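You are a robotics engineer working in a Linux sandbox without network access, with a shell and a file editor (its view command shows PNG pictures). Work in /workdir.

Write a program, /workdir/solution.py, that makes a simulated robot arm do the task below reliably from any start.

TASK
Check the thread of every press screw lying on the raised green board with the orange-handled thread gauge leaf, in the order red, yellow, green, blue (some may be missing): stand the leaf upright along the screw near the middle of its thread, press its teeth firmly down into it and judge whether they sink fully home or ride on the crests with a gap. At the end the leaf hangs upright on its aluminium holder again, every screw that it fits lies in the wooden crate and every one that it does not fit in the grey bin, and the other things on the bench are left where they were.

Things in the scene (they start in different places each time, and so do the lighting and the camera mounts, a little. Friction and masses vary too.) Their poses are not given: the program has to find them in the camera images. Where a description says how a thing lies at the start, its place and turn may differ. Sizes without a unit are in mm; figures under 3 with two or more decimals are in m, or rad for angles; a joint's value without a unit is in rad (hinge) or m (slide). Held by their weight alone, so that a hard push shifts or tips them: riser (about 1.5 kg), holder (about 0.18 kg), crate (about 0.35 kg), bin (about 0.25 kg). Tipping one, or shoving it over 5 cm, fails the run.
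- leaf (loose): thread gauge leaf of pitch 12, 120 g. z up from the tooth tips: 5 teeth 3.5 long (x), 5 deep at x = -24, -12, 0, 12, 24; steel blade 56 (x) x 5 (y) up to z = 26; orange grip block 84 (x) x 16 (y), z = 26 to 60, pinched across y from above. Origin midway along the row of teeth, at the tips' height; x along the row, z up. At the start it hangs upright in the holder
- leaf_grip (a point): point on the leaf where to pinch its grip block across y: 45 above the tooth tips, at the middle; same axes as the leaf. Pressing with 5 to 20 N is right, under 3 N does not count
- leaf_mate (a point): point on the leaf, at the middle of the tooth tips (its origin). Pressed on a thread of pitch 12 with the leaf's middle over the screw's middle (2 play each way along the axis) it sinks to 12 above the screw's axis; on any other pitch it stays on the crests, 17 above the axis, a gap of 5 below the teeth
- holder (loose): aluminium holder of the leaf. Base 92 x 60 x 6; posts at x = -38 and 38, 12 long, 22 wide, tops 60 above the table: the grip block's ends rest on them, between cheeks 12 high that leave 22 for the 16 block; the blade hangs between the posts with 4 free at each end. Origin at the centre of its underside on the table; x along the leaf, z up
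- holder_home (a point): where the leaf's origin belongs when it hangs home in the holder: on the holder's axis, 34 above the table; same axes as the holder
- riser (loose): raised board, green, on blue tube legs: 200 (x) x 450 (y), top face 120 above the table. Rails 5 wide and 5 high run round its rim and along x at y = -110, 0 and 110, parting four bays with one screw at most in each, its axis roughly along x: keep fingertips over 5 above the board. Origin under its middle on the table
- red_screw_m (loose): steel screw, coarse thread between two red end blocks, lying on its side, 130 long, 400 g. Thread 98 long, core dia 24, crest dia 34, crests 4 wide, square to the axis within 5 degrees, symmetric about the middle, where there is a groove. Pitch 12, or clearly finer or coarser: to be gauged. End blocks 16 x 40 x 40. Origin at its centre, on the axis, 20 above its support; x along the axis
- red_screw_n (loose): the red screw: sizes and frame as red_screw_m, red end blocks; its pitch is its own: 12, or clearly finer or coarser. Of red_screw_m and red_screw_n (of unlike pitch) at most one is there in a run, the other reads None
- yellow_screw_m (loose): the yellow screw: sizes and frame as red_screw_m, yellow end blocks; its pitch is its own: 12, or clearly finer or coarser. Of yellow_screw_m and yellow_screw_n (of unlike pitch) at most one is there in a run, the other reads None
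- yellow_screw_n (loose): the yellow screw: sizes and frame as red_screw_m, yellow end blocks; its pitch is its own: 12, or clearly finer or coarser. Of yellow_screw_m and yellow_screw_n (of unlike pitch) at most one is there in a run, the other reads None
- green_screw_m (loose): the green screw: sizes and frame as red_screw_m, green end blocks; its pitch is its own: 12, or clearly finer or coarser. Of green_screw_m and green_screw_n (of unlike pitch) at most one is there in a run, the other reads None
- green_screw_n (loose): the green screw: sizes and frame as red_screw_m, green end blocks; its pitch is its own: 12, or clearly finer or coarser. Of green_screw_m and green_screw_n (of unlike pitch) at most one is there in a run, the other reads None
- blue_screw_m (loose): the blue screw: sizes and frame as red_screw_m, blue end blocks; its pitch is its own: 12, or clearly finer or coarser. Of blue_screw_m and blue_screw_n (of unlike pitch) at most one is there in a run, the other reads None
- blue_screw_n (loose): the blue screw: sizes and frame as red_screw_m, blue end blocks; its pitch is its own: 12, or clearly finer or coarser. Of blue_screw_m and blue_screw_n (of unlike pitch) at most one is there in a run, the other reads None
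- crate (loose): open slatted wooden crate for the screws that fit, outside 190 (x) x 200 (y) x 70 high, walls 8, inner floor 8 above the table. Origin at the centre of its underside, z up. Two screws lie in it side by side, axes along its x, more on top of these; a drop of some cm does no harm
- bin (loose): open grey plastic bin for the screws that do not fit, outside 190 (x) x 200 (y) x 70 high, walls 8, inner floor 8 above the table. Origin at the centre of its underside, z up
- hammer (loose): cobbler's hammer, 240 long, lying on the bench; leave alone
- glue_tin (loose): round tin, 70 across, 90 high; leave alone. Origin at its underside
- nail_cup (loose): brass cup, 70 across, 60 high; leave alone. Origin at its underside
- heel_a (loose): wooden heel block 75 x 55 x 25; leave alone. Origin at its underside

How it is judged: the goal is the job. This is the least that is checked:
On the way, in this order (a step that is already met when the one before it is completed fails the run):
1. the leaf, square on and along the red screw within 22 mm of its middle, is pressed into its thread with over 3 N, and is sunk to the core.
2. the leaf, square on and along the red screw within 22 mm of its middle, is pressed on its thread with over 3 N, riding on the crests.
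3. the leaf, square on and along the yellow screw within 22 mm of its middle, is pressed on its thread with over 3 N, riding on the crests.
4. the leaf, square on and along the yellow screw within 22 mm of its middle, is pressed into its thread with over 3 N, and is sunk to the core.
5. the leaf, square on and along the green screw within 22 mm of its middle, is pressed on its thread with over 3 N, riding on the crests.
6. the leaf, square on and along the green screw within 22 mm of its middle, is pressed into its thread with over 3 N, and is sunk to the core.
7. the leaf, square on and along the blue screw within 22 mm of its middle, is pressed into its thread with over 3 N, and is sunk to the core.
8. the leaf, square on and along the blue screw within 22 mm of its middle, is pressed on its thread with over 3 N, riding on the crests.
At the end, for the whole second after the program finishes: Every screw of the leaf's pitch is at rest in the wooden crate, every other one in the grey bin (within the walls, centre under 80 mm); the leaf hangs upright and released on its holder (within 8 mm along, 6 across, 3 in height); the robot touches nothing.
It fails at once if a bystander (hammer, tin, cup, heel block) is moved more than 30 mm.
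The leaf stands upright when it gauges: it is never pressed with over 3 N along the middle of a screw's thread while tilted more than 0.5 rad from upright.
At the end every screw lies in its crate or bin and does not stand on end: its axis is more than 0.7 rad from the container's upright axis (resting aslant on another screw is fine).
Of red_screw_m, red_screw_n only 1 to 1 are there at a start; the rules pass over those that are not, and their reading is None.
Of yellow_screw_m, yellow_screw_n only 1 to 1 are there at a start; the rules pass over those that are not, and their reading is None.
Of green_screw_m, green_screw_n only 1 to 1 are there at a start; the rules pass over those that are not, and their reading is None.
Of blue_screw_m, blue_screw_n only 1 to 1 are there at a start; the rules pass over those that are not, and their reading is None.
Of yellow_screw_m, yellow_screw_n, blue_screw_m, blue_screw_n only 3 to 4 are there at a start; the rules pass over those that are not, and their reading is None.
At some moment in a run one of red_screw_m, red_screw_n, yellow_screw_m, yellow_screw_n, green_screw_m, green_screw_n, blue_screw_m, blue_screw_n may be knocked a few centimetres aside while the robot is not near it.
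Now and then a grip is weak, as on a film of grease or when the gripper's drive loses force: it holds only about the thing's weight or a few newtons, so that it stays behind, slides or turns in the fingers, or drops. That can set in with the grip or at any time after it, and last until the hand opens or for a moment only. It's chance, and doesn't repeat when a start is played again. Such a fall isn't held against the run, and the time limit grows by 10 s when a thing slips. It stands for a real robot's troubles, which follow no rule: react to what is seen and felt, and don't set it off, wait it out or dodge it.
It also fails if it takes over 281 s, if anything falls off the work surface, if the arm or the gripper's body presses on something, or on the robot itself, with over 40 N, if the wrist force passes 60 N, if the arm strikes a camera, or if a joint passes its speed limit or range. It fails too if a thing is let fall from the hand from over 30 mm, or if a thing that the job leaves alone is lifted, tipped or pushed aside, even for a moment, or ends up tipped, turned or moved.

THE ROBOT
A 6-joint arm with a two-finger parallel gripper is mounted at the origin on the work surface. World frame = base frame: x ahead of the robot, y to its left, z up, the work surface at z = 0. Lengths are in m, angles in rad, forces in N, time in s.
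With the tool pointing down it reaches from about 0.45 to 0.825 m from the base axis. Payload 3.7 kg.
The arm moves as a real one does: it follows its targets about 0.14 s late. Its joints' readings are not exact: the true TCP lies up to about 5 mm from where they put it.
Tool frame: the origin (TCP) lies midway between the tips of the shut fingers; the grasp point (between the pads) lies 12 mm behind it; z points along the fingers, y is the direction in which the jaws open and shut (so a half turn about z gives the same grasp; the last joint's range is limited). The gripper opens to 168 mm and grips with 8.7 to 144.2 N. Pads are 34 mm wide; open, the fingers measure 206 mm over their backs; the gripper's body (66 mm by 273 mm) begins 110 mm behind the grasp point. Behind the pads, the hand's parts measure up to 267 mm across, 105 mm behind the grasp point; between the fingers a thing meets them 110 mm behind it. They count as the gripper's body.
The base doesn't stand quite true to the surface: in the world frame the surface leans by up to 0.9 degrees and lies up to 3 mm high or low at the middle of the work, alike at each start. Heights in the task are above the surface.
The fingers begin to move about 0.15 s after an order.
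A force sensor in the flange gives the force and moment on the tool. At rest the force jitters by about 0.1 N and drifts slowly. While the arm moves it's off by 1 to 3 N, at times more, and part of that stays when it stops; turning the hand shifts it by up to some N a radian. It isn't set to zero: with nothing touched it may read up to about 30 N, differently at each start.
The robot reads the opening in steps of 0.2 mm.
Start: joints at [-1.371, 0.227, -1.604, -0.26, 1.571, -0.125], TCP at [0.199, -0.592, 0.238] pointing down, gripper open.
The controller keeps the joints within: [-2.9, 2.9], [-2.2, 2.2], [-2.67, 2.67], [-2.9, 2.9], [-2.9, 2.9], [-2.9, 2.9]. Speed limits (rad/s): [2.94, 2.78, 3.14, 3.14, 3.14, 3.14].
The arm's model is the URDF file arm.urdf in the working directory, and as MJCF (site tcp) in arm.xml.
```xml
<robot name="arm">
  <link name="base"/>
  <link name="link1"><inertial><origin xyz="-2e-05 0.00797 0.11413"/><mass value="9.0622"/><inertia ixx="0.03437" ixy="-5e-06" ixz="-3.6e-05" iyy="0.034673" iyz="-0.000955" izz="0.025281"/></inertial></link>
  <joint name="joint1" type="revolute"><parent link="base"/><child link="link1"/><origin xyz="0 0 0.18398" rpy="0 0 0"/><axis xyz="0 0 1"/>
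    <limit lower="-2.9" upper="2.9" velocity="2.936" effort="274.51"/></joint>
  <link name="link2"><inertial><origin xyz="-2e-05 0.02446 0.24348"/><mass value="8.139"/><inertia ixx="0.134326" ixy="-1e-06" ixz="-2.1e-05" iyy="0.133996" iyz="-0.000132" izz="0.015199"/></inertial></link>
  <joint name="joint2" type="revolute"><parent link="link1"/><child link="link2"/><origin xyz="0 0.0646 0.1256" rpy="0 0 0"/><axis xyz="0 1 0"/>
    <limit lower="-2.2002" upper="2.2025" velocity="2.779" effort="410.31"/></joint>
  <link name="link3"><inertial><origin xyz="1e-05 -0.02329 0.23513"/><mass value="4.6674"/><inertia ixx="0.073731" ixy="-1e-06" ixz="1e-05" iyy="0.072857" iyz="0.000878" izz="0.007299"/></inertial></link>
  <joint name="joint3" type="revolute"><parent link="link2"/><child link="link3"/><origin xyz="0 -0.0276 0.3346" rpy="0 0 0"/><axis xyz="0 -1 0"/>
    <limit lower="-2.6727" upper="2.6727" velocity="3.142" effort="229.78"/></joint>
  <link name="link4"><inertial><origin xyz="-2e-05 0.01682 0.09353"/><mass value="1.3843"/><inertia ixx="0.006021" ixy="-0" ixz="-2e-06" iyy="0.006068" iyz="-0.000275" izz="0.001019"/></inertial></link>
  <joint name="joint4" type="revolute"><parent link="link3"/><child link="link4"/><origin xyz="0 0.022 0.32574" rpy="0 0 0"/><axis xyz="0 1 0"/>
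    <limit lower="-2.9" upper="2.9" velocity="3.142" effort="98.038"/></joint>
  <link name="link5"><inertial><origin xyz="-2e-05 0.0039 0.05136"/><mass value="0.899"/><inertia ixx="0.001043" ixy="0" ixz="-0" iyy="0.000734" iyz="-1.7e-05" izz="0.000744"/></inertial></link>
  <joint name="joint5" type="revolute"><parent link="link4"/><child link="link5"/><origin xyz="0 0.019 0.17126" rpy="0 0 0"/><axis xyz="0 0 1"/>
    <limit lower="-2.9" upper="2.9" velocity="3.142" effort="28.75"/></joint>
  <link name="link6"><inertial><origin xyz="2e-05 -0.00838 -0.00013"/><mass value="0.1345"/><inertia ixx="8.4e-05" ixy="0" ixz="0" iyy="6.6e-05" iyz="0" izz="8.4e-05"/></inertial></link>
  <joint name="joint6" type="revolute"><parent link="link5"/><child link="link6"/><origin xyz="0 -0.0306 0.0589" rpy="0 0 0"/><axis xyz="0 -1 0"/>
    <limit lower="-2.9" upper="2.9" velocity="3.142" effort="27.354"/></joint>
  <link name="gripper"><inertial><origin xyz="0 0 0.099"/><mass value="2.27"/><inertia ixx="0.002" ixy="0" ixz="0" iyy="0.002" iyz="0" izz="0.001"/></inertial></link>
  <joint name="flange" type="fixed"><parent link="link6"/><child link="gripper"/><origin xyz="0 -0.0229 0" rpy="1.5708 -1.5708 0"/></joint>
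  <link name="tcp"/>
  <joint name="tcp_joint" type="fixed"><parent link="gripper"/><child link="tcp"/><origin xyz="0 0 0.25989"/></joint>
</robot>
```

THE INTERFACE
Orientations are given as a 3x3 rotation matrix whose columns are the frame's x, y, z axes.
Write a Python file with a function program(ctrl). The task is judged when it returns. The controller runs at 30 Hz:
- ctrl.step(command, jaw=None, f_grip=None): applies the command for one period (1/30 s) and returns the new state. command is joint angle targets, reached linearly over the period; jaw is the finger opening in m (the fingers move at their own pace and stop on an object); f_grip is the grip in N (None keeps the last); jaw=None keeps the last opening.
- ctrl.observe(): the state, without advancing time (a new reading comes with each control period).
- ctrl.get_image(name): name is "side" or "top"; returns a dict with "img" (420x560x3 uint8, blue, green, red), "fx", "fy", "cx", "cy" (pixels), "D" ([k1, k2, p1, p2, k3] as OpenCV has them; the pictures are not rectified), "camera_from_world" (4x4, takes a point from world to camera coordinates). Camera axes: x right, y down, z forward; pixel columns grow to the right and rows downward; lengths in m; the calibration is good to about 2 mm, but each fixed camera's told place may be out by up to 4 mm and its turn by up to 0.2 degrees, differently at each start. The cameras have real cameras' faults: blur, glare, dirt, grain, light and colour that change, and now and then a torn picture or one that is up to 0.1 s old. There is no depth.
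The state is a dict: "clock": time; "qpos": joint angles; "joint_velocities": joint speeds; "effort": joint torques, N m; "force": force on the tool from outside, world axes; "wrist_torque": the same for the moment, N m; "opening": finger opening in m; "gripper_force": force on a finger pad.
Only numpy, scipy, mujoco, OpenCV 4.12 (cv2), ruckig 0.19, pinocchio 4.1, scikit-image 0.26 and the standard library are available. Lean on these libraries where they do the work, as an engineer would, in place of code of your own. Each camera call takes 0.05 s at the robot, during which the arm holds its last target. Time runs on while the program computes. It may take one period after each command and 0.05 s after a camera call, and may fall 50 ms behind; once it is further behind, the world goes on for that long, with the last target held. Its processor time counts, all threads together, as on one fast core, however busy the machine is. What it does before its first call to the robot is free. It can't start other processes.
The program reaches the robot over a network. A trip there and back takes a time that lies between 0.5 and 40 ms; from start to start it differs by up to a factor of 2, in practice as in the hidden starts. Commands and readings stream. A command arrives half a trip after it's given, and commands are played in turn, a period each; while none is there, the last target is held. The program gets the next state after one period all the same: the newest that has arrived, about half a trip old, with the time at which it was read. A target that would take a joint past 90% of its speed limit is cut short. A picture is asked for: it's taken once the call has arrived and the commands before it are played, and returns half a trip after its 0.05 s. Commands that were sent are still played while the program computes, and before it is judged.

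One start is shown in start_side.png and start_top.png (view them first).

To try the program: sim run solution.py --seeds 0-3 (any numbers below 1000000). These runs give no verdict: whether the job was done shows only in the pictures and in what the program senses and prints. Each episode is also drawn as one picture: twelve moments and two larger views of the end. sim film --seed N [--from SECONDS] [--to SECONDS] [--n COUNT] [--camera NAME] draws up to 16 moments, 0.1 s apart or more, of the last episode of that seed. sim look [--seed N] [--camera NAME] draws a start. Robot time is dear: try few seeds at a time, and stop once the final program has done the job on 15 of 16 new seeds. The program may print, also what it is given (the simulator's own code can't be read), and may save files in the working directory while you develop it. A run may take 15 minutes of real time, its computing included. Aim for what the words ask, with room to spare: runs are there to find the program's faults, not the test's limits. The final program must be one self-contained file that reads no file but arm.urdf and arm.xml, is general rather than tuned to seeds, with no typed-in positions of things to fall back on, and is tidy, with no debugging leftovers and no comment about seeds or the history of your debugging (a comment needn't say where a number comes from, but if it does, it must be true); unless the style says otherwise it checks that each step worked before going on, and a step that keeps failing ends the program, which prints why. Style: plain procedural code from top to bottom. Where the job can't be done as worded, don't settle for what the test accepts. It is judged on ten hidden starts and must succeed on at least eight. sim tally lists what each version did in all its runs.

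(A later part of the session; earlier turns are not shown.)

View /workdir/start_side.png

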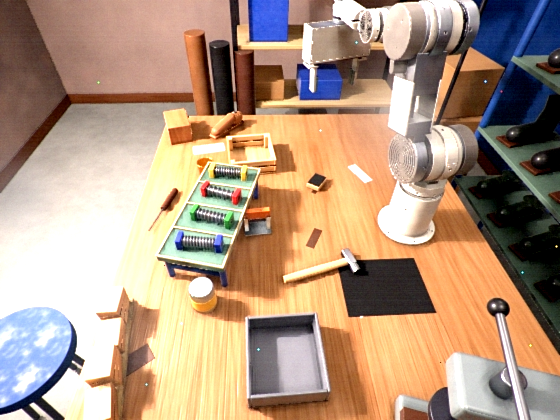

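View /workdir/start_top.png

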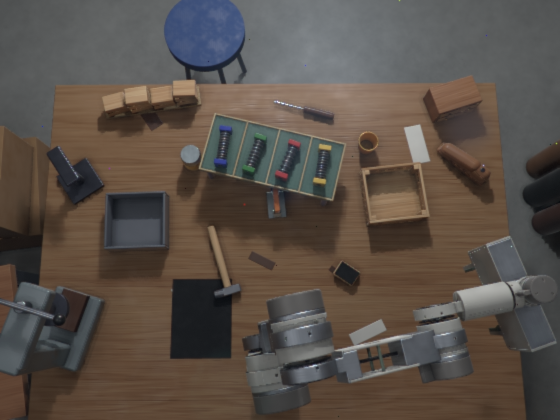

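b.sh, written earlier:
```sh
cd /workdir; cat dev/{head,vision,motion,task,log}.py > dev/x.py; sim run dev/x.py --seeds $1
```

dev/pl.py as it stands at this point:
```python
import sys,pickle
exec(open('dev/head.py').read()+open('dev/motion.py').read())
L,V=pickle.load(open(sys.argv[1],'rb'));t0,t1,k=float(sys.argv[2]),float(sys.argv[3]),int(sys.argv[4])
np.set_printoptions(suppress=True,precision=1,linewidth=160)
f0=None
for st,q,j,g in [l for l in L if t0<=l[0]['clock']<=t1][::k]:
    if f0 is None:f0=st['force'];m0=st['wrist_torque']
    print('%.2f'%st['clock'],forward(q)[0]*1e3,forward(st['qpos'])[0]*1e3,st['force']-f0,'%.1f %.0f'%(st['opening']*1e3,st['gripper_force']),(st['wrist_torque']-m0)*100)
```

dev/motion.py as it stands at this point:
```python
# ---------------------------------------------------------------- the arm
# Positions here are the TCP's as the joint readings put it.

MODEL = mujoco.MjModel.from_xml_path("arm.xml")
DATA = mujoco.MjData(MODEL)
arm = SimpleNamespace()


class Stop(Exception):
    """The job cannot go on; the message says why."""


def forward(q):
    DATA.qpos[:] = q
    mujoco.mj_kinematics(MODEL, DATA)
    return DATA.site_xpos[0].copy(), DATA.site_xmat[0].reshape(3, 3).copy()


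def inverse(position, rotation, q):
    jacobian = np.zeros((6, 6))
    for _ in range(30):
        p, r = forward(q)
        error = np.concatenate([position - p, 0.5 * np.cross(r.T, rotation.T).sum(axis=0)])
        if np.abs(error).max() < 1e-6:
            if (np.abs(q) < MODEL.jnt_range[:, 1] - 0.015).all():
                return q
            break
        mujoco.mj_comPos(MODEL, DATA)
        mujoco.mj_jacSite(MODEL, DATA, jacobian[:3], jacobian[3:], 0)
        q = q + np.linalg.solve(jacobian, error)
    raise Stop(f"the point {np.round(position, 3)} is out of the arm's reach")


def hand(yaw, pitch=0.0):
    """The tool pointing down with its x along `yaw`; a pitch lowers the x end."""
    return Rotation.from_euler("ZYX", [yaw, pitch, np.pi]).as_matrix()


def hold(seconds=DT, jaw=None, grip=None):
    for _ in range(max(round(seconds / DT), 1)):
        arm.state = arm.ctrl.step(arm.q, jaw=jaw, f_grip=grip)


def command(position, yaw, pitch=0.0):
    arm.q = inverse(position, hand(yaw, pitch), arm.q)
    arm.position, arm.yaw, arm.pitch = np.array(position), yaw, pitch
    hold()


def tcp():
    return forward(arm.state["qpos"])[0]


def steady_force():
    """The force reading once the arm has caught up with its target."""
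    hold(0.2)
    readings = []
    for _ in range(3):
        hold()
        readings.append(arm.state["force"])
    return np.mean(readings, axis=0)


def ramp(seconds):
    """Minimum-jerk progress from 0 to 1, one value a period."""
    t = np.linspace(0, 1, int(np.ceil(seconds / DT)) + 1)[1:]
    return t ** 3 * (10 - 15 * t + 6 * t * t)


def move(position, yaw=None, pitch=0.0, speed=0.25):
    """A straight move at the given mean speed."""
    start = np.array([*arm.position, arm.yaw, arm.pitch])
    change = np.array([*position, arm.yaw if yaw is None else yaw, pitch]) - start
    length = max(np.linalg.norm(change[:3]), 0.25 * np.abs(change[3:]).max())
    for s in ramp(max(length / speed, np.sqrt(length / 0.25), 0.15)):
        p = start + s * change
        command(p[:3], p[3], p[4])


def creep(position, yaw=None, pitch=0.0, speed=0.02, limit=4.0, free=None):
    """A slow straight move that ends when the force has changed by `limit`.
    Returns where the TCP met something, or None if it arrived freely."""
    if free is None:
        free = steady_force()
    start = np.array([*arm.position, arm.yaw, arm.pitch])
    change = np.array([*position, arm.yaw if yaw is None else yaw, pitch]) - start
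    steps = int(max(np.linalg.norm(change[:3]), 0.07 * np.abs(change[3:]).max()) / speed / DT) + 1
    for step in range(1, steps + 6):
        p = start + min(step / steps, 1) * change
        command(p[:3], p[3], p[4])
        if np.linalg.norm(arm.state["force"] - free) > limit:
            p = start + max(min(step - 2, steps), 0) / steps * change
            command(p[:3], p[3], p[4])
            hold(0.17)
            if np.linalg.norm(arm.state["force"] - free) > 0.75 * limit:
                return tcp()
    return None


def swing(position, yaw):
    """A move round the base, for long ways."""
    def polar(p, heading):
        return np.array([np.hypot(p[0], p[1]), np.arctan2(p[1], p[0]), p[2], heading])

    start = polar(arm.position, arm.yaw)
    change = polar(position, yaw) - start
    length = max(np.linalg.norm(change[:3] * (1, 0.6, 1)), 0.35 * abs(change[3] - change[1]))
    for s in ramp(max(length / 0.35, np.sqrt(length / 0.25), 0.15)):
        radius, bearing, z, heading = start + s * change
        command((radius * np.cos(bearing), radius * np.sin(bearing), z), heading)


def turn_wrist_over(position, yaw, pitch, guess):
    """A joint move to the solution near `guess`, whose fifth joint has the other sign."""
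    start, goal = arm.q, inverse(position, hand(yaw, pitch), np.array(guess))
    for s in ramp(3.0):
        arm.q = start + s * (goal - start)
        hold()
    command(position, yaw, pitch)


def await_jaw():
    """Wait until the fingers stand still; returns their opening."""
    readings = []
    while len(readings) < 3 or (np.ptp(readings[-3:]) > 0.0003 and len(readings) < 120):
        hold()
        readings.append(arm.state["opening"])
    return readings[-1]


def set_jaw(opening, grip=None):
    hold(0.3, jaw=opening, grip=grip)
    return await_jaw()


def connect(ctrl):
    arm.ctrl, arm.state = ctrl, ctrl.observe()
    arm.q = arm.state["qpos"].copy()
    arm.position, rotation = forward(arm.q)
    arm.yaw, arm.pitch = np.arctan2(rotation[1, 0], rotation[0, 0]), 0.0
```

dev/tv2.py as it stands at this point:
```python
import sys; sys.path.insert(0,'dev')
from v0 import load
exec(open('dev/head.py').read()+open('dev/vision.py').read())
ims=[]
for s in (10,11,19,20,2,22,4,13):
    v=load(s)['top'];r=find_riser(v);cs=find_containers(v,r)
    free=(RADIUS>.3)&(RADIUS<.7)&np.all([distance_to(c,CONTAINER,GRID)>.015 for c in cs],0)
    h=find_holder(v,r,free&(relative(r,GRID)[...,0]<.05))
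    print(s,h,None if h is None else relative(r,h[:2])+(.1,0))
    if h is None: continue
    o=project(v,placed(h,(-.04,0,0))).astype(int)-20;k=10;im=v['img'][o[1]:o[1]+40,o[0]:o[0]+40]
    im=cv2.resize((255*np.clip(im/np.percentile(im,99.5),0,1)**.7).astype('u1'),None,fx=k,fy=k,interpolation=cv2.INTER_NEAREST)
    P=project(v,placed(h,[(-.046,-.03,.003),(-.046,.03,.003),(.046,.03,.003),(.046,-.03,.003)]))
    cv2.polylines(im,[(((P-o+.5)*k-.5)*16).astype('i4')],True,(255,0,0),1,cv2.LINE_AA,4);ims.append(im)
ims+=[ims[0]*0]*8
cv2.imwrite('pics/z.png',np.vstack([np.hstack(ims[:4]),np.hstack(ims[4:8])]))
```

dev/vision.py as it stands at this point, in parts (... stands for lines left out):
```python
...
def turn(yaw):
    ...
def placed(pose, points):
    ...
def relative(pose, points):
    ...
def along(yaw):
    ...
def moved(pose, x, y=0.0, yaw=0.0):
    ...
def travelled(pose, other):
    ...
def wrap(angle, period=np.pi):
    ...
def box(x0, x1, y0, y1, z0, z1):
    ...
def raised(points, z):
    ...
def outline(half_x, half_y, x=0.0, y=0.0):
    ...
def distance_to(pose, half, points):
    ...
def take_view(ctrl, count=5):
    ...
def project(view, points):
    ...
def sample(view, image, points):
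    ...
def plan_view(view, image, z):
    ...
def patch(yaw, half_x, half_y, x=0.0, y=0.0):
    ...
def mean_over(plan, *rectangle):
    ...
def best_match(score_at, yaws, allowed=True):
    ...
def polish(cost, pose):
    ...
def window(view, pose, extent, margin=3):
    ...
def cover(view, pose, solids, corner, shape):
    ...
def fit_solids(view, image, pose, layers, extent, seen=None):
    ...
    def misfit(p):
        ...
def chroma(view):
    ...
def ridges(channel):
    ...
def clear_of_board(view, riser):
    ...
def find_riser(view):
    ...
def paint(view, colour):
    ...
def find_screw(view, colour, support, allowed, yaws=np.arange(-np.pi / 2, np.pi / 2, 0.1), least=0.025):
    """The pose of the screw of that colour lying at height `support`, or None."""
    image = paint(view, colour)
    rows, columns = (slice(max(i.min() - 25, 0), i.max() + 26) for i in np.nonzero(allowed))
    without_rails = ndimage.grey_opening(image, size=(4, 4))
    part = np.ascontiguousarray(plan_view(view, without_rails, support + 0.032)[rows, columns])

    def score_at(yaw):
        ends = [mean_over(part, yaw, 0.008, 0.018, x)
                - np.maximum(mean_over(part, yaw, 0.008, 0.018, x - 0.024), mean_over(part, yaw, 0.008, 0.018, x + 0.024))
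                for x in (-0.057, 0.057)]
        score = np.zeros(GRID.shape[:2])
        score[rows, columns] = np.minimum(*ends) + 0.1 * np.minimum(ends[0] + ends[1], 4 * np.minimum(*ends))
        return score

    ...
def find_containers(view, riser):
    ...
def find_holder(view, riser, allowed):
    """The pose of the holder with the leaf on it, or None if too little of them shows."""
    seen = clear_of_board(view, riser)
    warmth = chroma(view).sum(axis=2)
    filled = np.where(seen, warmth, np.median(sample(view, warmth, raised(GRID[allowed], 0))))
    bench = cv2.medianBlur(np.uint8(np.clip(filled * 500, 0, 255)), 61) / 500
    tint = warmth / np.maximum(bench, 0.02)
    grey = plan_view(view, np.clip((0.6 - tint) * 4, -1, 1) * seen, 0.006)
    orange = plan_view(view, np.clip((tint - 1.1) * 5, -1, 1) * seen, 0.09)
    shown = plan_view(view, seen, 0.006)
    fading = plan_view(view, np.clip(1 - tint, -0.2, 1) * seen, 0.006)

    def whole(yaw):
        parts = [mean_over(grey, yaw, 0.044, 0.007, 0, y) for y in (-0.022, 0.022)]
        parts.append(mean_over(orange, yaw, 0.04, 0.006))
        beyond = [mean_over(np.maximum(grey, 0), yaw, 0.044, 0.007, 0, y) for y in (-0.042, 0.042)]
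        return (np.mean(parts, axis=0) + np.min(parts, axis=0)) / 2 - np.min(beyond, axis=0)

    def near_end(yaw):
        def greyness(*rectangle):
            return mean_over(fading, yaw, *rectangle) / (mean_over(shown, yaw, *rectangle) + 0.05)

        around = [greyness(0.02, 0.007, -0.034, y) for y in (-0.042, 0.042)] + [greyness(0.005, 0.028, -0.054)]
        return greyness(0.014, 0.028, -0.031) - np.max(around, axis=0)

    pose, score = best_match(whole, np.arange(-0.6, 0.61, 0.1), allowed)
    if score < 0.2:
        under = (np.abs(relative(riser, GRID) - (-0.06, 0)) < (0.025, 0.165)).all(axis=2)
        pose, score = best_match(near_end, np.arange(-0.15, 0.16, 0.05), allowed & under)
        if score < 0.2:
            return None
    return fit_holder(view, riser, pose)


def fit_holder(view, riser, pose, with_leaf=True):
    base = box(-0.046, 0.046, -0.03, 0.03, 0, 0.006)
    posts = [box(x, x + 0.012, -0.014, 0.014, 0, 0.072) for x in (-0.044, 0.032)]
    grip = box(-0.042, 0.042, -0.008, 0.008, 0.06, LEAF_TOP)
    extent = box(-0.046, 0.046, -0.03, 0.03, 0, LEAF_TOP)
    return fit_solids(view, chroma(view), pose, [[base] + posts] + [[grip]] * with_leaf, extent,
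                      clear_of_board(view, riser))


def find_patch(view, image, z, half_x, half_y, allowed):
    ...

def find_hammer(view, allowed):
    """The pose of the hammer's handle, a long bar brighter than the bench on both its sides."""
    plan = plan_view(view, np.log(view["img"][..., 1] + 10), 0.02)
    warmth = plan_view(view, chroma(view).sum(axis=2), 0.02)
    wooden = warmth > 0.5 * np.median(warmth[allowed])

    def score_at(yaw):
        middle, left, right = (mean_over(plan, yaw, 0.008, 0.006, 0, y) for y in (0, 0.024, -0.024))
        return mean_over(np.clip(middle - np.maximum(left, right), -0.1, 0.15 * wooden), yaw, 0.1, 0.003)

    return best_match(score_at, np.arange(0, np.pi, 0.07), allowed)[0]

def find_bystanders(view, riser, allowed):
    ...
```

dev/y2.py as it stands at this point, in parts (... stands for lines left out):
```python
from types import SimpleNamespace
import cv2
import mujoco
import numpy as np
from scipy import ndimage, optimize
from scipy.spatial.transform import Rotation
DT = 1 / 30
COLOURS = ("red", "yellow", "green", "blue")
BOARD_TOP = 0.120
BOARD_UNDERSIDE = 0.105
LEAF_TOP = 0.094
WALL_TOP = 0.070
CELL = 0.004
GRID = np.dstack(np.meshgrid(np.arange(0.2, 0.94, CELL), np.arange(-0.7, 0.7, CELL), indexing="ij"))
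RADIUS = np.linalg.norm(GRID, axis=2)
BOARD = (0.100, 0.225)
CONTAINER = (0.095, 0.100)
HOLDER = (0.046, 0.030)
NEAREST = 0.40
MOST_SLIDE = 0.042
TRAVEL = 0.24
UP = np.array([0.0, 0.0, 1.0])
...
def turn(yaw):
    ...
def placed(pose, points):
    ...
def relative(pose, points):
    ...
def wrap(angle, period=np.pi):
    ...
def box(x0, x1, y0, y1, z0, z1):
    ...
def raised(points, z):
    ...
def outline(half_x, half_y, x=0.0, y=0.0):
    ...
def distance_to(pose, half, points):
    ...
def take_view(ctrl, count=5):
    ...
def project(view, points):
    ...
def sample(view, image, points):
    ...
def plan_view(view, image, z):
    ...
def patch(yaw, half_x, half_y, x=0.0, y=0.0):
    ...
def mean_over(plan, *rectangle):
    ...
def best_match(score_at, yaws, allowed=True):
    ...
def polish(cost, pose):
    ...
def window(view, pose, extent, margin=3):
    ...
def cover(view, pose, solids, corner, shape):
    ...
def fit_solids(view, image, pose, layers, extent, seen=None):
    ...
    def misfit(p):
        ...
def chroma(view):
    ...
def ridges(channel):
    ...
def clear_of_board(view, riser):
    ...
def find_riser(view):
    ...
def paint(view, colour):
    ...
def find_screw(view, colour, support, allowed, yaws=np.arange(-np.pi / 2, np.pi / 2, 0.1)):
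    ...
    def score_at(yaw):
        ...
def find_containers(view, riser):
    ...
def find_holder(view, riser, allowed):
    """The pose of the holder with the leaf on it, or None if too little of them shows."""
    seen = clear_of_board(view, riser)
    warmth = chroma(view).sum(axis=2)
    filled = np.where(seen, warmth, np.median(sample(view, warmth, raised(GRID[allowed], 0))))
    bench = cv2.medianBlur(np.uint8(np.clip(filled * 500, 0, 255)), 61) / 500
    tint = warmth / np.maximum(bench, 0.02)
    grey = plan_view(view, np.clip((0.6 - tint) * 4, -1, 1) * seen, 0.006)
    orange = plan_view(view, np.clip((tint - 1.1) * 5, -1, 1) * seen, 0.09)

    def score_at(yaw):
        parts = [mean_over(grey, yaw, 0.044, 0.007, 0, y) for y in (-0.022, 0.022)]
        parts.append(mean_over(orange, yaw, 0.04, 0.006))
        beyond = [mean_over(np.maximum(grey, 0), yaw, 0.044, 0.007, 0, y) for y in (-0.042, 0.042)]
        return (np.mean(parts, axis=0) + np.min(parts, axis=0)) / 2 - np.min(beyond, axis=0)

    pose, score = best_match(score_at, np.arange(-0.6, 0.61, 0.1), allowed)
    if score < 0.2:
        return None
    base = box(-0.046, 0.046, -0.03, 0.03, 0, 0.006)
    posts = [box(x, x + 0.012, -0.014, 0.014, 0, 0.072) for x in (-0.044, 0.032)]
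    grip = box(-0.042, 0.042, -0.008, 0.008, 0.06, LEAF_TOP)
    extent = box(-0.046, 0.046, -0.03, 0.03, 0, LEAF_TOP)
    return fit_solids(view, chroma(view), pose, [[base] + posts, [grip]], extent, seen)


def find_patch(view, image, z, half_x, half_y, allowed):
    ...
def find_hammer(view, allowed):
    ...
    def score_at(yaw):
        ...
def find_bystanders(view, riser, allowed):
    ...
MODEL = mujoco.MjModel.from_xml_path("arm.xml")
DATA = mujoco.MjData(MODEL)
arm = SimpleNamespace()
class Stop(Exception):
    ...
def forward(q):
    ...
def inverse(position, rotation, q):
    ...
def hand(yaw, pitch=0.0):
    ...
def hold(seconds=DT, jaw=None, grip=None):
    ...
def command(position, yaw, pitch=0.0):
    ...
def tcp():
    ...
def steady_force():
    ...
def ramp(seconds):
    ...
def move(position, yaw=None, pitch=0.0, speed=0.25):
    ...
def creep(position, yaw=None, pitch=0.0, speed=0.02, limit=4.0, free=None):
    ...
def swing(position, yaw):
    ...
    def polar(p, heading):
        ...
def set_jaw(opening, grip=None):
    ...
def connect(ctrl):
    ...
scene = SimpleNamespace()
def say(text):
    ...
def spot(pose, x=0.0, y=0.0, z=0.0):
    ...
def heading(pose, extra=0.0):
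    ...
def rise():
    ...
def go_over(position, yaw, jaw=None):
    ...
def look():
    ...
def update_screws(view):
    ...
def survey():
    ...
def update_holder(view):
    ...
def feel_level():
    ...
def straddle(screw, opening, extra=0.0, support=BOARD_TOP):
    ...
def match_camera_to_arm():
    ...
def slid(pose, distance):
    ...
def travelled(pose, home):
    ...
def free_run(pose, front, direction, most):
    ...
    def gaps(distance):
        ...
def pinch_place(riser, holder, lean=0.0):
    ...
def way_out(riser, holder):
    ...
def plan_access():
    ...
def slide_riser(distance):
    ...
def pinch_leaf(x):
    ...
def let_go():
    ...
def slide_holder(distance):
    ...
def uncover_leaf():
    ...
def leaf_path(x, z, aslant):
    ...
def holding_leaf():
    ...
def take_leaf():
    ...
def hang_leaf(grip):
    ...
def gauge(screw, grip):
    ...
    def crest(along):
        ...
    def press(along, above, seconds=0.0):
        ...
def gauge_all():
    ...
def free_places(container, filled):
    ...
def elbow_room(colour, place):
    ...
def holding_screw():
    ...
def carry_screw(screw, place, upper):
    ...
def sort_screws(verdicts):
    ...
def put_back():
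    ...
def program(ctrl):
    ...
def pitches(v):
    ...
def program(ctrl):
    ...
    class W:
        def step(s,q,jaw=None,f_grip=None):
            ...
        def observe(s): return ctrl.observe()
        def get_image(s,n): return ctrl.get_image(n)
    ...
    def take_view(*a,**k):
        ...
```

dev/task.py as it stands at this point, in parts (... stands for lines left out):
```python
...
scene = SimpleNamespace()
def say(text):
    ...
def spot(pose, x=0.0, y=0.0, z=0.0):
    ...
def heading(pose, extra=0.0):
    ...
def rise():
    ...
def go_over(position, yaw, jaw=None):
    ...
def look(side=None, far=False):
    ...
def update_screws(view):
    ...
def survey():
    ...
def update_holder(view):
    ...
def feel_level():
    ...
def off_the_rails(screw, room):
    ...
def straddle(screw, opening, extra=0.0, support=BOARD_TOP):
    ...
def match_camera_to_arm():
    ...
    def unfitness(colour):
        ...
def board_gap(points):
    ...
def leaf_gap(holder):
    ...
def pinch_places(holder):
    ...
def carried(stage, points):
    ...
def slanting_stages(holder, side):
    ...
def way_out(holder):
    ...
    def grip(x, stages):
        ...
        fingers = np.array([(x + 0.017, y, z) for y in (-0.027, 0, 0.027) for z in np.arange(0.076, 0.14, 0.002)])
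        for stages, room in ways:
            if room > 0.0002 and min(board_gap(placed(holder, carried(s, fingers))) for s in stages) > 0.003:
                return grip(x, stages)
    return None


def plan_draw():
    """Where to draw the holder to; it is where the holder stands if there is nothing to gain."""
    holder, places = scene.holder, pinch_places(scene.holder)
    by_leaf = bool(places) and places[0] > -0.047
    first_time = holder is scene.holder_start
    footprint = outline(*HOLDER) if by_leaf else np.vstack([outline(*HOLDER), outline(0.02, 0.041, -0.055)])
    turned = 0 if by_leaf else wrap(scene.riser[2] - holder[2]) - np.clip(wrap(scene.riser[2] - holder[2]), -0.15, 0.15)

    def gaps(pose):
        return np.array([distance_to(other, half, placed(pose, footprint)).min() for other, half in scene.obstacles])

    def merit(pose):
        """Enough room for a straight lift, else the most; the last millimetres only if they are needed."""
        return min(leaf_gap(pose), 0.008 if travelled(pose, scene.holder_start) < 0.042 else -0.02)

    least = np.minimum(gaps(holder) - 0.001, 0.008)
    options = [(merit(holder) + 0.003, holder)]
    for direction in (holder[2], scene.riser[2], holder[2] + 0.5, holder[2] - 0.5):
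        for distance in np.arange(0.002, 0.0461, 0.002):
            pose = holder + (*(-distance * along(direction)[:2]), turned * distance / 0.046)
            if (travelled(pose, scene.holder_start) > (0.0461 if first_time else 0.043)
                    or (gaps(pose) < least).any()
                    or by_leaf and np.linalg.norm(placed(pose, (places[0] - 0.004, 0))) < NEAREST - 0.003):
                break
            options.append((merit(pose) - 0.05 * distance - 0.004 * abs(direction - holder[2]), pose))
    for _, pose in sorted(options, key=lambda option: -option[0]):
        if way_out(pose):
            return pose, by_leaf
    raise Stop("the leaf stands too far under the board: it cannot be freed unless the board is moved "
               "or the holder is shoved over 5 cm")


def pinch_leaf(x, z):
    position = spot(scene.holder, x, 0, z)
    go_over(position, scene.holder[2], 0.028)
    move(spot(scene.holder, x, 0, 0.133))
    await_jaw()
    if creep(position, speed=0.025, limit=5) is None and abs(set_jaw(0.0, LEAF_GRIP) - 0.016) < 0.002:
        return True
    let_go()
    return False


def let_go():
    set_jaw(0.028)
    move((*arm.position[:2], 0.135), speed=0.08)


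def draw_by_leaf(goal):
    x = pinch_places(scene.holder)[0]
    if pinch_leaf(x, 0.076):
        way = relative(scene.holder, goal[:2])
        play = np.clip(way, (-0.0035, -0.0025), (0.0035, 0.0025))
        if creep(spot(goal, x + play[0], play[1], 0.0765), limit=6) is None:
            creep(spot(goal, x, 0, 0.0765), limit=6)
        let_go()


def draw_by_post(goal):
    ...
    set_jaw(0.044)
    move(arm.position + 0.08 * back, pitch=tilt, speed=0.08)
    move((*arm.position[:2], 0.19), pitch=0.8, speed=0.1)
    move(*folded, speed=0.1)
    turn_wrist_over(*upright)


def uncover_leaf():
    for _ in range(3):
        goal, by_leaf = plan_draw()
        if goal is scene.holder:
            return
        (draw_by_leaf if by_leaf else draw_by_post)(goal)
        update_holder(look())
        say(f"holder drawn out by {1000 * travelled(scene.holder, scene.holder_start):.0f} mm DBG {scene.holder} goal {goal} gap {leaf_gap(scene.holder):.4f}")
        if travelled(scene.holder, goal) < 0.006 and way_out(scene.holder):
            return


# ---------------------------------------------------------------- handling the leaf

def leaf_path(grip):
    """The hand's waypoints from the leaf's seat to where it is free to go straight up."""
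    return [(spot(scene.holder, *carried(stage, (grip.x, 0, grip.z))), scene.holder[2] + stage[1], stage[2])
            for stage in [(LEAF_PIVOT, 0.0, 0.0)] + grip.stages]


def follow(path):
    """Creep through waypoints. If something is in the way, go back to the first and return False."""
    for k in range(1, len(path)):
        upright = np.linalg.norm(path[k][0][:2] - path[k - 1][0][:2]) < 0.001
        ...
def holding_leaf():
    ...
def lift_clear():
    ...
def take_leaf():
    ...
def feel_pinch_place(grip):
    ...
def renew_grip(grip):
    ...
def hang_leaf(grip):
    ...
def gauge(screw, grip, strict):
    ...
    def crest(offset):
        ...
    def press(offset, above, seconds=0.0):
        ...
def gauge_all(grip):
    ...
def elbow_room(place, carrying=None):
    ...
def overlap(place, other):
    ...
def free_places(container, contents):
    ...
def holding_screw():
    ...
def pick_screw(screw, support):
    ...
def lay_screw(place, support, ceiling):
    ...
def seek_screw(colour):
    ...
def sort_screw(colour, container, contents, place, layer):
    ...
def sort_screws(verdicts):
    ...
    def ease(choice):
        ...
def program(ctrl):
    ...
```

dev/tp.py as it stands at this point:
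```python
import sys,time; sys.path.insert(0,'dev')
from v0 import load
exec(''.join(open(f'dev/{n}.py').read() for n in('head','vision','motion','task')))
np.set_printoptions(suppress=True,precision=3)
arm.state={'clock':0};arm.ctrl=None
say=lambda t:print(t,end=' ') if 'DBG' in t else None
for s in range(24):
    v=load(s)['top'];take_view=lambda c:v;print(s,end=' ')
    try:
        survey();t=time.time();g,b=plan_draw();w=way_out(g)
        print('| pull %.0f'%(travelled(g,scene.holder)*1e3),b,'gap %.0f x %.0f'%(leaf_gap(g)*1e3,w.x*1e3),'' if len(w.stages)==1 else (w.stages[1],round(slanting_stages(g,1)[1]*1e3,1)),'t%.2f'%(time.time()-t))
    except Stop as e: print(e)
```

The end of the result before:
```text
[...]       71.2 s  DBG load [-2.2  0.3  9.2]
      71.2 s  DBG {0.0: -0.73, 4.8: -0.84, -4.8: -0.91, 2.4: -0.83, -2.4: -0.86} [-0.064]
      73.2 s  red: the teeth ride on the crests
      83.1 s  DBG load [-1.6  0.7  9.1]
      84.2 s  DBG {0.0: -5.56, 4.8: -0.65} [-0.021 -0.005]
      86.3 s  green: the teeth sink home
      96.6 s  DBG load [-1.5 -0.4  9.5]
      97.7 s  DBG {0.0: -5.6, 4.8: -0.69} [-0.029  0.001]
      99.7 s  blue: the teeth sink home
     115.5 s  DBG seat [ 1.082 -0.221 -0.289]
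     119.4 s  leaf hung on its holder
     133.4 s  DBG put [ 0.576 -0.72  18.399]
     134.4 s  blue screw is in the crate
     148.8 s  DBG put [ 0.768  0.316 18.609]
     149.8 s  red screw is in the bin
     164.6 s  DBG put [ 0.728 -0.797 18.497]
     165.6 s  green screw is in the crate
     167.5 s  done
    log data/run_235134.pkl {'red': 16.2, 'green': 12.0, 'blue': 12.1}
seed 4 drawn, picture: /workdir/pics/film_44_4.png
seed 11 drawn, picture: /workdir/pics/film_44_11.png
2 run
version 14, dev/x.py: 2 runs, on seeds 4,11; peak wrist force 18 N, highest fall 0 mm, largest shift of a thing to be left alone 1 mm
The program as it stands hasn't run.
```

```bash
cd /workdir; python - <<'E'
s=open('dev/motion.py').read()
a=s.index('def turn_wrist_over');b=s.index('def await_jaw');s=s[:a]+s[b:]
open('dev/motion.py','w').write(s)
s=open('dev/vision.py').read()
a=s.index('    def near_end');b=s.index('def fit_holder')
s=s[:a]+'''    pose, score = best_match(score_at, np.arange(-0.6, 0.61, 0.1), allowed)
    return fit_holder(view, riser, pose) if score > 0.12 else None


'''+s[b:]
s=s.replace('def whole(yaw)','def score_at(yaw)').replace('''    shown = plan_view(view, seen, 0.006)
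    fading = plan_view(view, np.clip(1 - tint, -0.2, 1) * seen, 0.006)
''','')
open('dev/vision.py','w').write(s)
s=open('dev/task.py').read()
a=s.index('def plan_draw');b=s.index('def pinch_leaf')
s=s[:a]+'''def plan_draw():
    """Where to draw the holder to; it is where the holder stands if there is nothing to gain."""
    holder, places = scene.holder, pinch_places(scene.holder)
    most = 0.0461 if holder is scene.holder_start else 0.043

    def gaps(pose):
        return np.array([distance_to(other, half, placed(pose, outline(*HOLDER))).min()
                         for other, half in scene.obstacles])

    def merit(pose):
        """Enough room for a straight lift, else the most; beyond 42 mm only if that is needed."""
        return min(leaf_gap(pose), 0.008 if travelled(pose, scene.holder_start) < 0.0421 else -0.018)

    least = np.minimum(gaps(holder) - 0.001, 0.008)
    options = [(merit(holder) + 0.003, holder)]
    for direction in (holder[2], scene.riser[2], holder[2] + 0.5, holder[2] - 0.5):
        for distance in np.arange(0.002, most, 0.002):
            pose = holder - distance * along(direction)
            if (not places or travelled(pose, scene.holder_start) > most or (gaps(pose) < least).any()
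                    or np.linalg.norm(placed(pose, (places[0] - 0.001, 0))) < NEAREST):
                break
            options.append((merit(pose) - 0.05 * distance - 0.004 * abs(direction - holder[2]), pose))
    for _, pose in sorted(options, key=lambda option: -option[0]):
        if way_out(pose):
            return pose
    raise Stop("the leaf stands too far under the board: it cannot be freed unless the board is moved "
               "or the holder is shoved over 5 cm")


'''+s[b:]
a=s.index('def draw_by_leaf');b=s.index('# ---------------------------------------------------------------- handling')
s=s[:a]+'''def uncover_leaf():
    """Draw the holder out from under the board, if need be, by the leaf that hangs in it."""
    for _ in range(3):
        goal = plan_draw()
        if goal is scene.holder:
            return
        x = pinch_places(scene.holder)[0]
        if pinch_leaf(x, 0.076):
            play = np.clip(relative(scene.holder, goal[:2]), (-0.0035, -0.0025), (0.0035, 0.0025))
            if creep(spot(goal, x + play[0], play[1], 0.0765), limit=6) is None:
                creep(spot(goal, x, 0, 0.0765), limit=6)
            let_go()
        update_holder(look())
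        say(f"holder drawn out by {1000 * travelled(scene.holder, scene.holder_start):.0f} mm DBG {scene.holder} goal {goal} gap {leaf_gap(scene.holder):.4f}")
        if travelled(scene.holder, goal) < 0.006 and way_out(scene.holder):
            return


'''+s[b:]
open('dev/task.py','w').write(s)
E
sed -i 's/g,b=plan_draw()/g=plan_draw();b=0/' dev/tp.py
bash dev/b.sh 100-107 > dev/o.txt; grep -v "DBG load\|DBG level\|screws on\|DBG put\|picture\|is in the" dev/o.txt; sim tally | tail -2
```

```text
seed 100: ran (193.62 s, 11.07 s of it while the program computed)
  peaks (forces smoothed over 0.04 s; joint_speed as a share of its limit): {'wrist_N': 17.5, 'joint_speed': 0.59}
  printed:
       0.0 s  DBG holder [ 0.546  0.033 -0.042] in riser [-0.012  0.087] rho -0.17
      29.5 s  DBG red shifted [ 0.315 -9.376] 0.004382283595870909 [ 5.578 45.599]
      29.5 s  DBG blue shifted [23.624 18.408] -0.016228635703326694 [ 29.049 -39.064]
      29.5 s  camera and arm differ by [0.5 9.4] mm
      43.7 s  holder drawn out by 38 mm DBG [ 0.508  0.035 -0.033] goal [ 0.506  0.035 -0.042] gap 0.0067
      53.9 s  leaf taken DBG x 0.0 (array([0.038, 0.   , 0.09 ]), 0.0, 0.0)
      67.6 s  DBG {0.0: -5.57, 4.8: -0.65} [-0.028  0.003]
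      69.9 s  red: the teeth sink home
      81.4 s  DBG {0.0: -5.64, 4.8: -0.73} [-0.026  0.002]
      83.6 s  yellow: the teeth sink home
      97.0 s  DBG {0.0: -0.82, 4.8: -0.77, -4.8: -0.94, 2.4: -0.82, -2.4: -0.97} [-0.146]
      98.9 s  green: the teeth ride on the crests
     111.6 s  DBG {0.0: -0.68, 4.8: -0.68, -4.8: -0.7, 2.4: -0.69, -2.4: -0.74} [-0.049]
     113.7 s  blue: the teeth ride on the crests
     124.3 s  DBG seat [ 1.15  -0.099 -0.372]
     128.4 s  leaf hung on its holder
     191.1 s  done
    log data/run_85286.pkl {'red': 12.1, 'yellow': 12.0, 'green': 16.1, 'blue': 9.0}
seed 101: ran (199.5 s, 11.93 s of it while the program computed)
  peaks (forces smoothed over 0.04 s; joint_speed as a share of its limit): {'wrist_N': 25.56, 'joint_speed': 0.57}
  printed:
       0.0 s  DBG holder [ 0.476 -0.062 -0.113] in riser [-0.04  -0.091] rho -0.24
      28.7 s  DBG yellow shifted [ 4.066 -2.206] 0.005143967077998357 [  -1.44  -164.146]
      28.7 s  camera and arm differ by [-3.3  3.3] mm
      40.7 s  holder drawn out by 11 mm DBG [ 0.464 -0.061 -0.105] goal [ 0.464 -0.061 -0.113] gap 0.0087
      50.5 s  leaf taken DBG x 0.0 (array([0.038, 0.   , 0.09 ]), 0.0, 0.0)
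      52.6 s  DBG red shifted [-28.374 -30.972] 0.03394461678399785 [-30.031  21.518]
      65.6 s  DBG {0.0: -0.76, 4.8: -0.85, -4.8: -0.95, 2.4: -0.84, -2.4: -0.93} [-0.039]
      68.0 s  red: the teeth ride on the crests
      78.9 s  DBG {0.0: -5.62, 4.8: -0.71} [-0.037 -0.002]
      80.9 s  yellow: the teeth sink home
      92.0 s  DBG {0.0: -5.59, 4.8: -0.68} [-0.037 -0.   ]
      94.1 s  green: the teeth sink home
     107.4 s  DBG {0.0: -0.79, 4.8: -0.83, -4.8: -0.89, 2.4: -0.81, -2.4: -0.91} [-0.114]
     109.5 s  blue: the teeth ride on the crests
     120.2 s  DBG seat [ 1.223 -0.36  -0.376]
     123.9 s  leaf hung on its holder
     178.3 s  looking for the red screw again
     180.7 s  DBG found [ 0.618  0.007 -0.337] 0.12
     196.9 s  done
    WEAK (35.5, 32) (177.5, 22) 61
    log data/run_105229.pkl {'red': 15.9, 'yellow': 12.1, 'green': 12.1, 'blue': 9.0}
seed 102: ran (207.08 s, 11.36 s of it while the program computed)
  peaks (forces smoothed over 0.04 s; joint_speed as a share of its limit): {'wrist_N': 16.38, 'joint_speed': 0.59}
  printed:
       0.0 s  DBG holder [ 0.512  0.008 -0.031] in riser [-0.002 -0.03 ] rho -0.15
      29.8 s  DBG green shifted [26.684 26.519] -0.0920476796999648 [  28.015 -136.459]
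      29.8 s  DBG blue shifted [5.157 2.435] 0.002159643908155165 [ 19.556 -54.819]
      29.8 s  camera and arm differ by [-5.4 -1.8] mm
      43.9 s  holder drawn out by 42 mm DBG [ 0.469  0.009 -0.023] goal [ 0.47   0.009 -0.031] gap 0.0013
      59.2 s  leaf taken aslant DBG x 0.0 (array([0.04 , 0.   , 0.062]), 0, 0.18800000000000006)
      75.6 s  DBG {0.0: -0.93, 4.8: -0.98, -4.8: -0.94, 2.4: -0.95, -2.4: -0.91} [-0.132]
      77.6 s  red: the teeth ride on the crests
      88.7 s  DBG {0.0: -5.62, 4.8: -0.71} [-0.033 -0.007]
      90.9 s  yellow: the teeth sink home
     104.2 s  DBG {0.0: -0.75, 4.8: -0.86, -4.8: -0.94, 2.4: -0.91, -2.4: -0.89} [-0.09]
     106.2 s  green: the teeth ride on the crests
     119.0 s  DBG {0.0: -0.7, 4.8: -0.75, -4.8: -0.78, 2.4: -0.77, -2.4: -0.75} [-0.058]
     121.2 s  blue: the teeth ride on the crests
     136.8 s  DBG seat [ 0.947 -0.143 -0.361]
     140.8 s  leaf hung on its holder
     204.5 s  done
    WEAK (37.5, 29) (38.0, 8) 17
    log data/run_23763.pkl {'red': 16.3, 'yellow': 12.1, 'green': 16.1, 'blue': 9.0}
seed 103: ran (208.4 s, 12.2 s of it while the program computed)
  peaks (forces smoothed over 0.04 s; joint_speed as a share of its limit): {'wrist_N': 40.86, 'joint_speed': 0.59}
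  printed:
       0.0 s  DBG holder [ 0.525 -0.05   0.131] in riser [-0.008 -0.077] rho -0.46
      29.6 s  DBG yellow shifted [0.84 5.68] 0.005147132805891519 [  5.985 -50.316]
      29.6 s  DBG green shifted [ 26.381 -27.366] 0.06494981260452476 [20.903 27.617]
      29.6 s  camera and arm differ by [-2.3 -5.3] mm
      43.2 s  holder drawn out by 41 mm DBG [ 0.486 -0.036  0.134] goal [ 0.485 -0.037  0.131] gap 0.0081
      53.1 s  leaf taken DBG x 0.0 (array([0.038, 0.   , 0.09 ]), 0.0, 0.0)
      67.1 s  DBG {0.0: -5.7, 4.8: -0.8} [-0.025 -0.007]
      69.2 s  red: the teeth sink home
      82.4 s  DBG {0.0: -0.7, 4.8: -0.73, -4.8: -0.76, 2.4: -0.71, -2.4: -0.8} [-0.059]
      84.6 s  yellow: the teeth ride on the crests
      96.0 s  DBG {0.0: -5.6, 4.8: -0.75} [-0.047  0.012]
      98.3 s  green: the teeth sink home
     109.5 s  DBG {0.0: -5.64, 4.8: -0.72} [-0.021  0.006]
     111.4 s  blue: the teeth sink home
     121.5 s  DBG seat [ 1.169 -0.398 -0.398]
     125.3 s  leaf hung on its holder
     132.3 s  looking for the blue screw again
     134.3 s  DBG found [ 0.606 -0.175 -0.29 ] 0.12
     157.2 s  looking for the red screw again
     159.4 s  DBG found [ 0.698  0.144 -0.28 ] 0.12
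     205.8 s  done
    WEAK (131.3, 31) (156.4, 34) 15
    log data/run_63812.pkl {'red': 12.1, 'yellow': 9.0, 'green': 11.9, 'blue': 11.9}
seed 104: ran (182.19 s, 10.93 s of it while the program computed)
  peaks (forces smoothed over 0.04 s; joint_speed as a share of its limit): {'wrist_N': 22.93, 'joint_speed': 0.59}
  printed:
       0.0 s  DBG holder [ 0.382  0.171 -0.04 ] in riser [-0.12   0.239] rho 0.11
      28.9 s  DBG yellow shifted [-3.344 -0.581] -0.002782606761254053 [ -8.627 162.171]
      28.9 s  camera and arm differ by [3.3 0.8] mm
      39.1 s  leaf taken DBG x 0.0 (array([0.038, 0.   , 0.09 ]), 0.0, 0.0)
      41.0 s  DBG red shifted [ 34.147 -15.885] 0.05413306067525496 [  30.056 -180.792]
      54.5 s  DBG {0.0: -0.63, 4.8: -0.68, -4.8: -0.78, 2.4: -0.66, -2.4: -0.79} [-0.1]
      56.5 s  red: the teeth ride on the crests
      69.4 s  DBG {0.0: -0.51, 4.8: -0.56, -4.8: -0.59, 2.4: -0.54, -2.4: -0.6} [-0.072]
      71.5 s  yellow: the teeth ride on the crests
      84.6 s  DBG {0.0: -0.56, 4.8: -0.53, -4.8: -0.71, 2.4: -0.58, -2.4: -0.73} [-0.158]
      86.7 s  green: the teeth ride on the crests
      99.6 s  DBG {0.0: -0.46, 4.8: -0.52, -4.8: -0.55, 2.4: -0.54, -2.4: -0.56} [-0.086]
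     101.9 s  blue: the teeth ride on the crests
     113.1 s  DBG seat [ 1.437  0.446 -0.295]
     116.6 s  leaf hung on its holder
     179.6 s  done
    log data/run_126808.pkl {'red': 15.8, 'yellow': 9.0, 'green': 16.1, 'blue': 9.0}
seed 105: ran (161.28 s, 8.51 s of it while the program computed)
  peaks (forces smoothed over 0.04 s; joint_speed as a share of its limit): {'wrist_N': 17.31, 'joint_speed': 0.57}
  printed:
       0.0 s  DBG holder [ 0.515  0.019 -0.055] in riser [-0.043 -0.032] rho 0.28
      27.2 s  DBG green shifted [8.908 1.998] -0.010101652757874113 [ 12.129 -54.894]
      27.2 s  camera and arm differ by [-8.2 -3.9] mm
      39.3 s  holder drawn out by 8 mm DBG [ 0.506  0.019 -0.049] goal [ 0.507  0.019 -0.055] gap 0.0087
      49.4 s  leaf taken DBG x 0.0 (array([0.038, 0.   , 0.09 ]), 0.0, 0.0)
      51.8 s  DBG yellow shifted [-27.384  26.726] 0.022960759346359827 [-29.943 189.999]
      64.4 s  DBG {0.0: -0.88, 4.8: -0.96, -4.8: -1.06, 2.4: -0.93, -2.4: -1.04} [-0.079]
      66.6 s  red: the teeth ride on the crests
      78.5 s  DBG {0.0: -5.77, 4.8: -0.83} [-0.023 -0.005]
      80.3 s  yellow: the teeth sink home
      93.0 s  DBG {0.0: -0.79, 4.8: -0.88, -4.8: -0.98, 2.4: -0.88, -2.4: -0.95} [-0.093]
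      95.4 s  green: the teeth ride on the crests
     105.7 s  DBG seat [ 1.191 -0.136 -0.371]
     109.7 s  leaf hung on its holder
     158.8 s  done
    log data/run_69987.pkl {'red': 15.9, 'yellow': 11.9, 'green': 15.7}
seed 106: ran (235.32 s, 8.11 s of it while the program computed)
  peaks (forces smoothed over 0.04 s; joint_speed as a share of its limit): {'wrist_N': 22.08, 'joint_speed': 0.59}
  printed:
       0.0 s  DBG holder [ 0.52  -0.014 -0.121] in riser [-0.031 -0.077] rho 0.10
      27.6 s  DBG yellow shifted [ 2.387 -5.562] -0.00489639532467262 [ -3.988 -62.999]
      27.6 s  camera and arm differ by [-1.5  5.9] mm
      40.2 s  holder drawn out by 19 mm DBG [ 0.501 -0.011 -0.127] goal [ 0.5   -0.011 -0.121] gap 0.0071
      50.2 s  leaf taken DBG x 0.0 (array([0.038, 0.   , 0.09 ]), 0.0, 0.0)
      52.5 s  DBG red shifted [24.206 14.404] -0.020273295127142182 [ 32.066 176.853]
      66.4 s  DBG {0.0: -1.04, 4.8: -1.67, -4.8: -1.77, 2.4: -2.7, -2.4: -3.15} [nan]
      68.3 s  the leaf has shifted in the fingers; gripping it afresh
      85.9 s  DBG pinch place 0.0023876794968061108 wanted 0.0
     100.3 s  DBG {0.0: 0.48, 4.8: 0.25, -4.8: 0.05, 2.4: 0.29, -2.4: 0.31} [-0.199]
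     102.3 s  red: the teeth ride on the crests
     114.8 s  DBG {0.0: 0.53, 4.8: 0.44, -4.8: 0.43, 2.4: 0.55, -2.4: 0.38} [-0.063]
     117.2 s  yellow: the teeth ride on the crests
     129.5 s  DBG {0.0: 0.32, 4.8: 0.35, -4.8: 0.19, 2.4: 0.4, -2.4: 0.1} [-0.081]
     131.5 s  green: the teeth ride on the crests
     140.9 s  DBG blocked at 2 [ 1.154 -0.185  1.079]
     148.6 s  the leaf has shifted in the fingers; gripping it afresh
     163.8 s  DBG pinch place 0.0013958427015330931 wanted 0.0
     174.7 s  DBG blocked at 2 [ 0.639 -0.112  0.525]
     182.3 s  the leaf has shifted in the fingers; gripping it afresh
     197.4 s  DBG pinch place 0.00010028732270412981 wanted 0.0
     208.3 s  DBG blocked at 2 [ 0.464 -0.073  0.337]
     215.9 s  the leaf has shifted in the fingers; gripping it afresh
     230.8 s  DBG pinch place -0.0009434895135292925 wanted 0.0
     232.9 s  stopped: could not hang the leaf on its holder
    WEAK (46.8, 39) (226.6, 11) 830
    log data/run_66735.pkl {'red': 16.2, 'yellow': 9.0, 'green': 16.4}
seed 107: ran (3.87 s, 2.31 s of it while the program computed)
  peaks (forces smoothed over 0.04 s; joint_speed as a share of its limit): {'wrist_N': 0.04, 'joint_speed': 0.0}
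  printed:
       0.0 s  stopped: the leaf is not to be seen: its holder must stand right under the board, where the leaf cannot be reached unless the board is moved
    log data/run_157709.pkl {'red': 12.0, 'yellow': 9.0, 'green': 15.9, 'blue': 12.1}
8 run
version 15, dev/x.py: 8 runs, on seeds 100-107; peak wrist force 41 N, highest fall 2 mm, largest shift of a thing to be left alone 4 mm
The program as it stands hasn't run.
```

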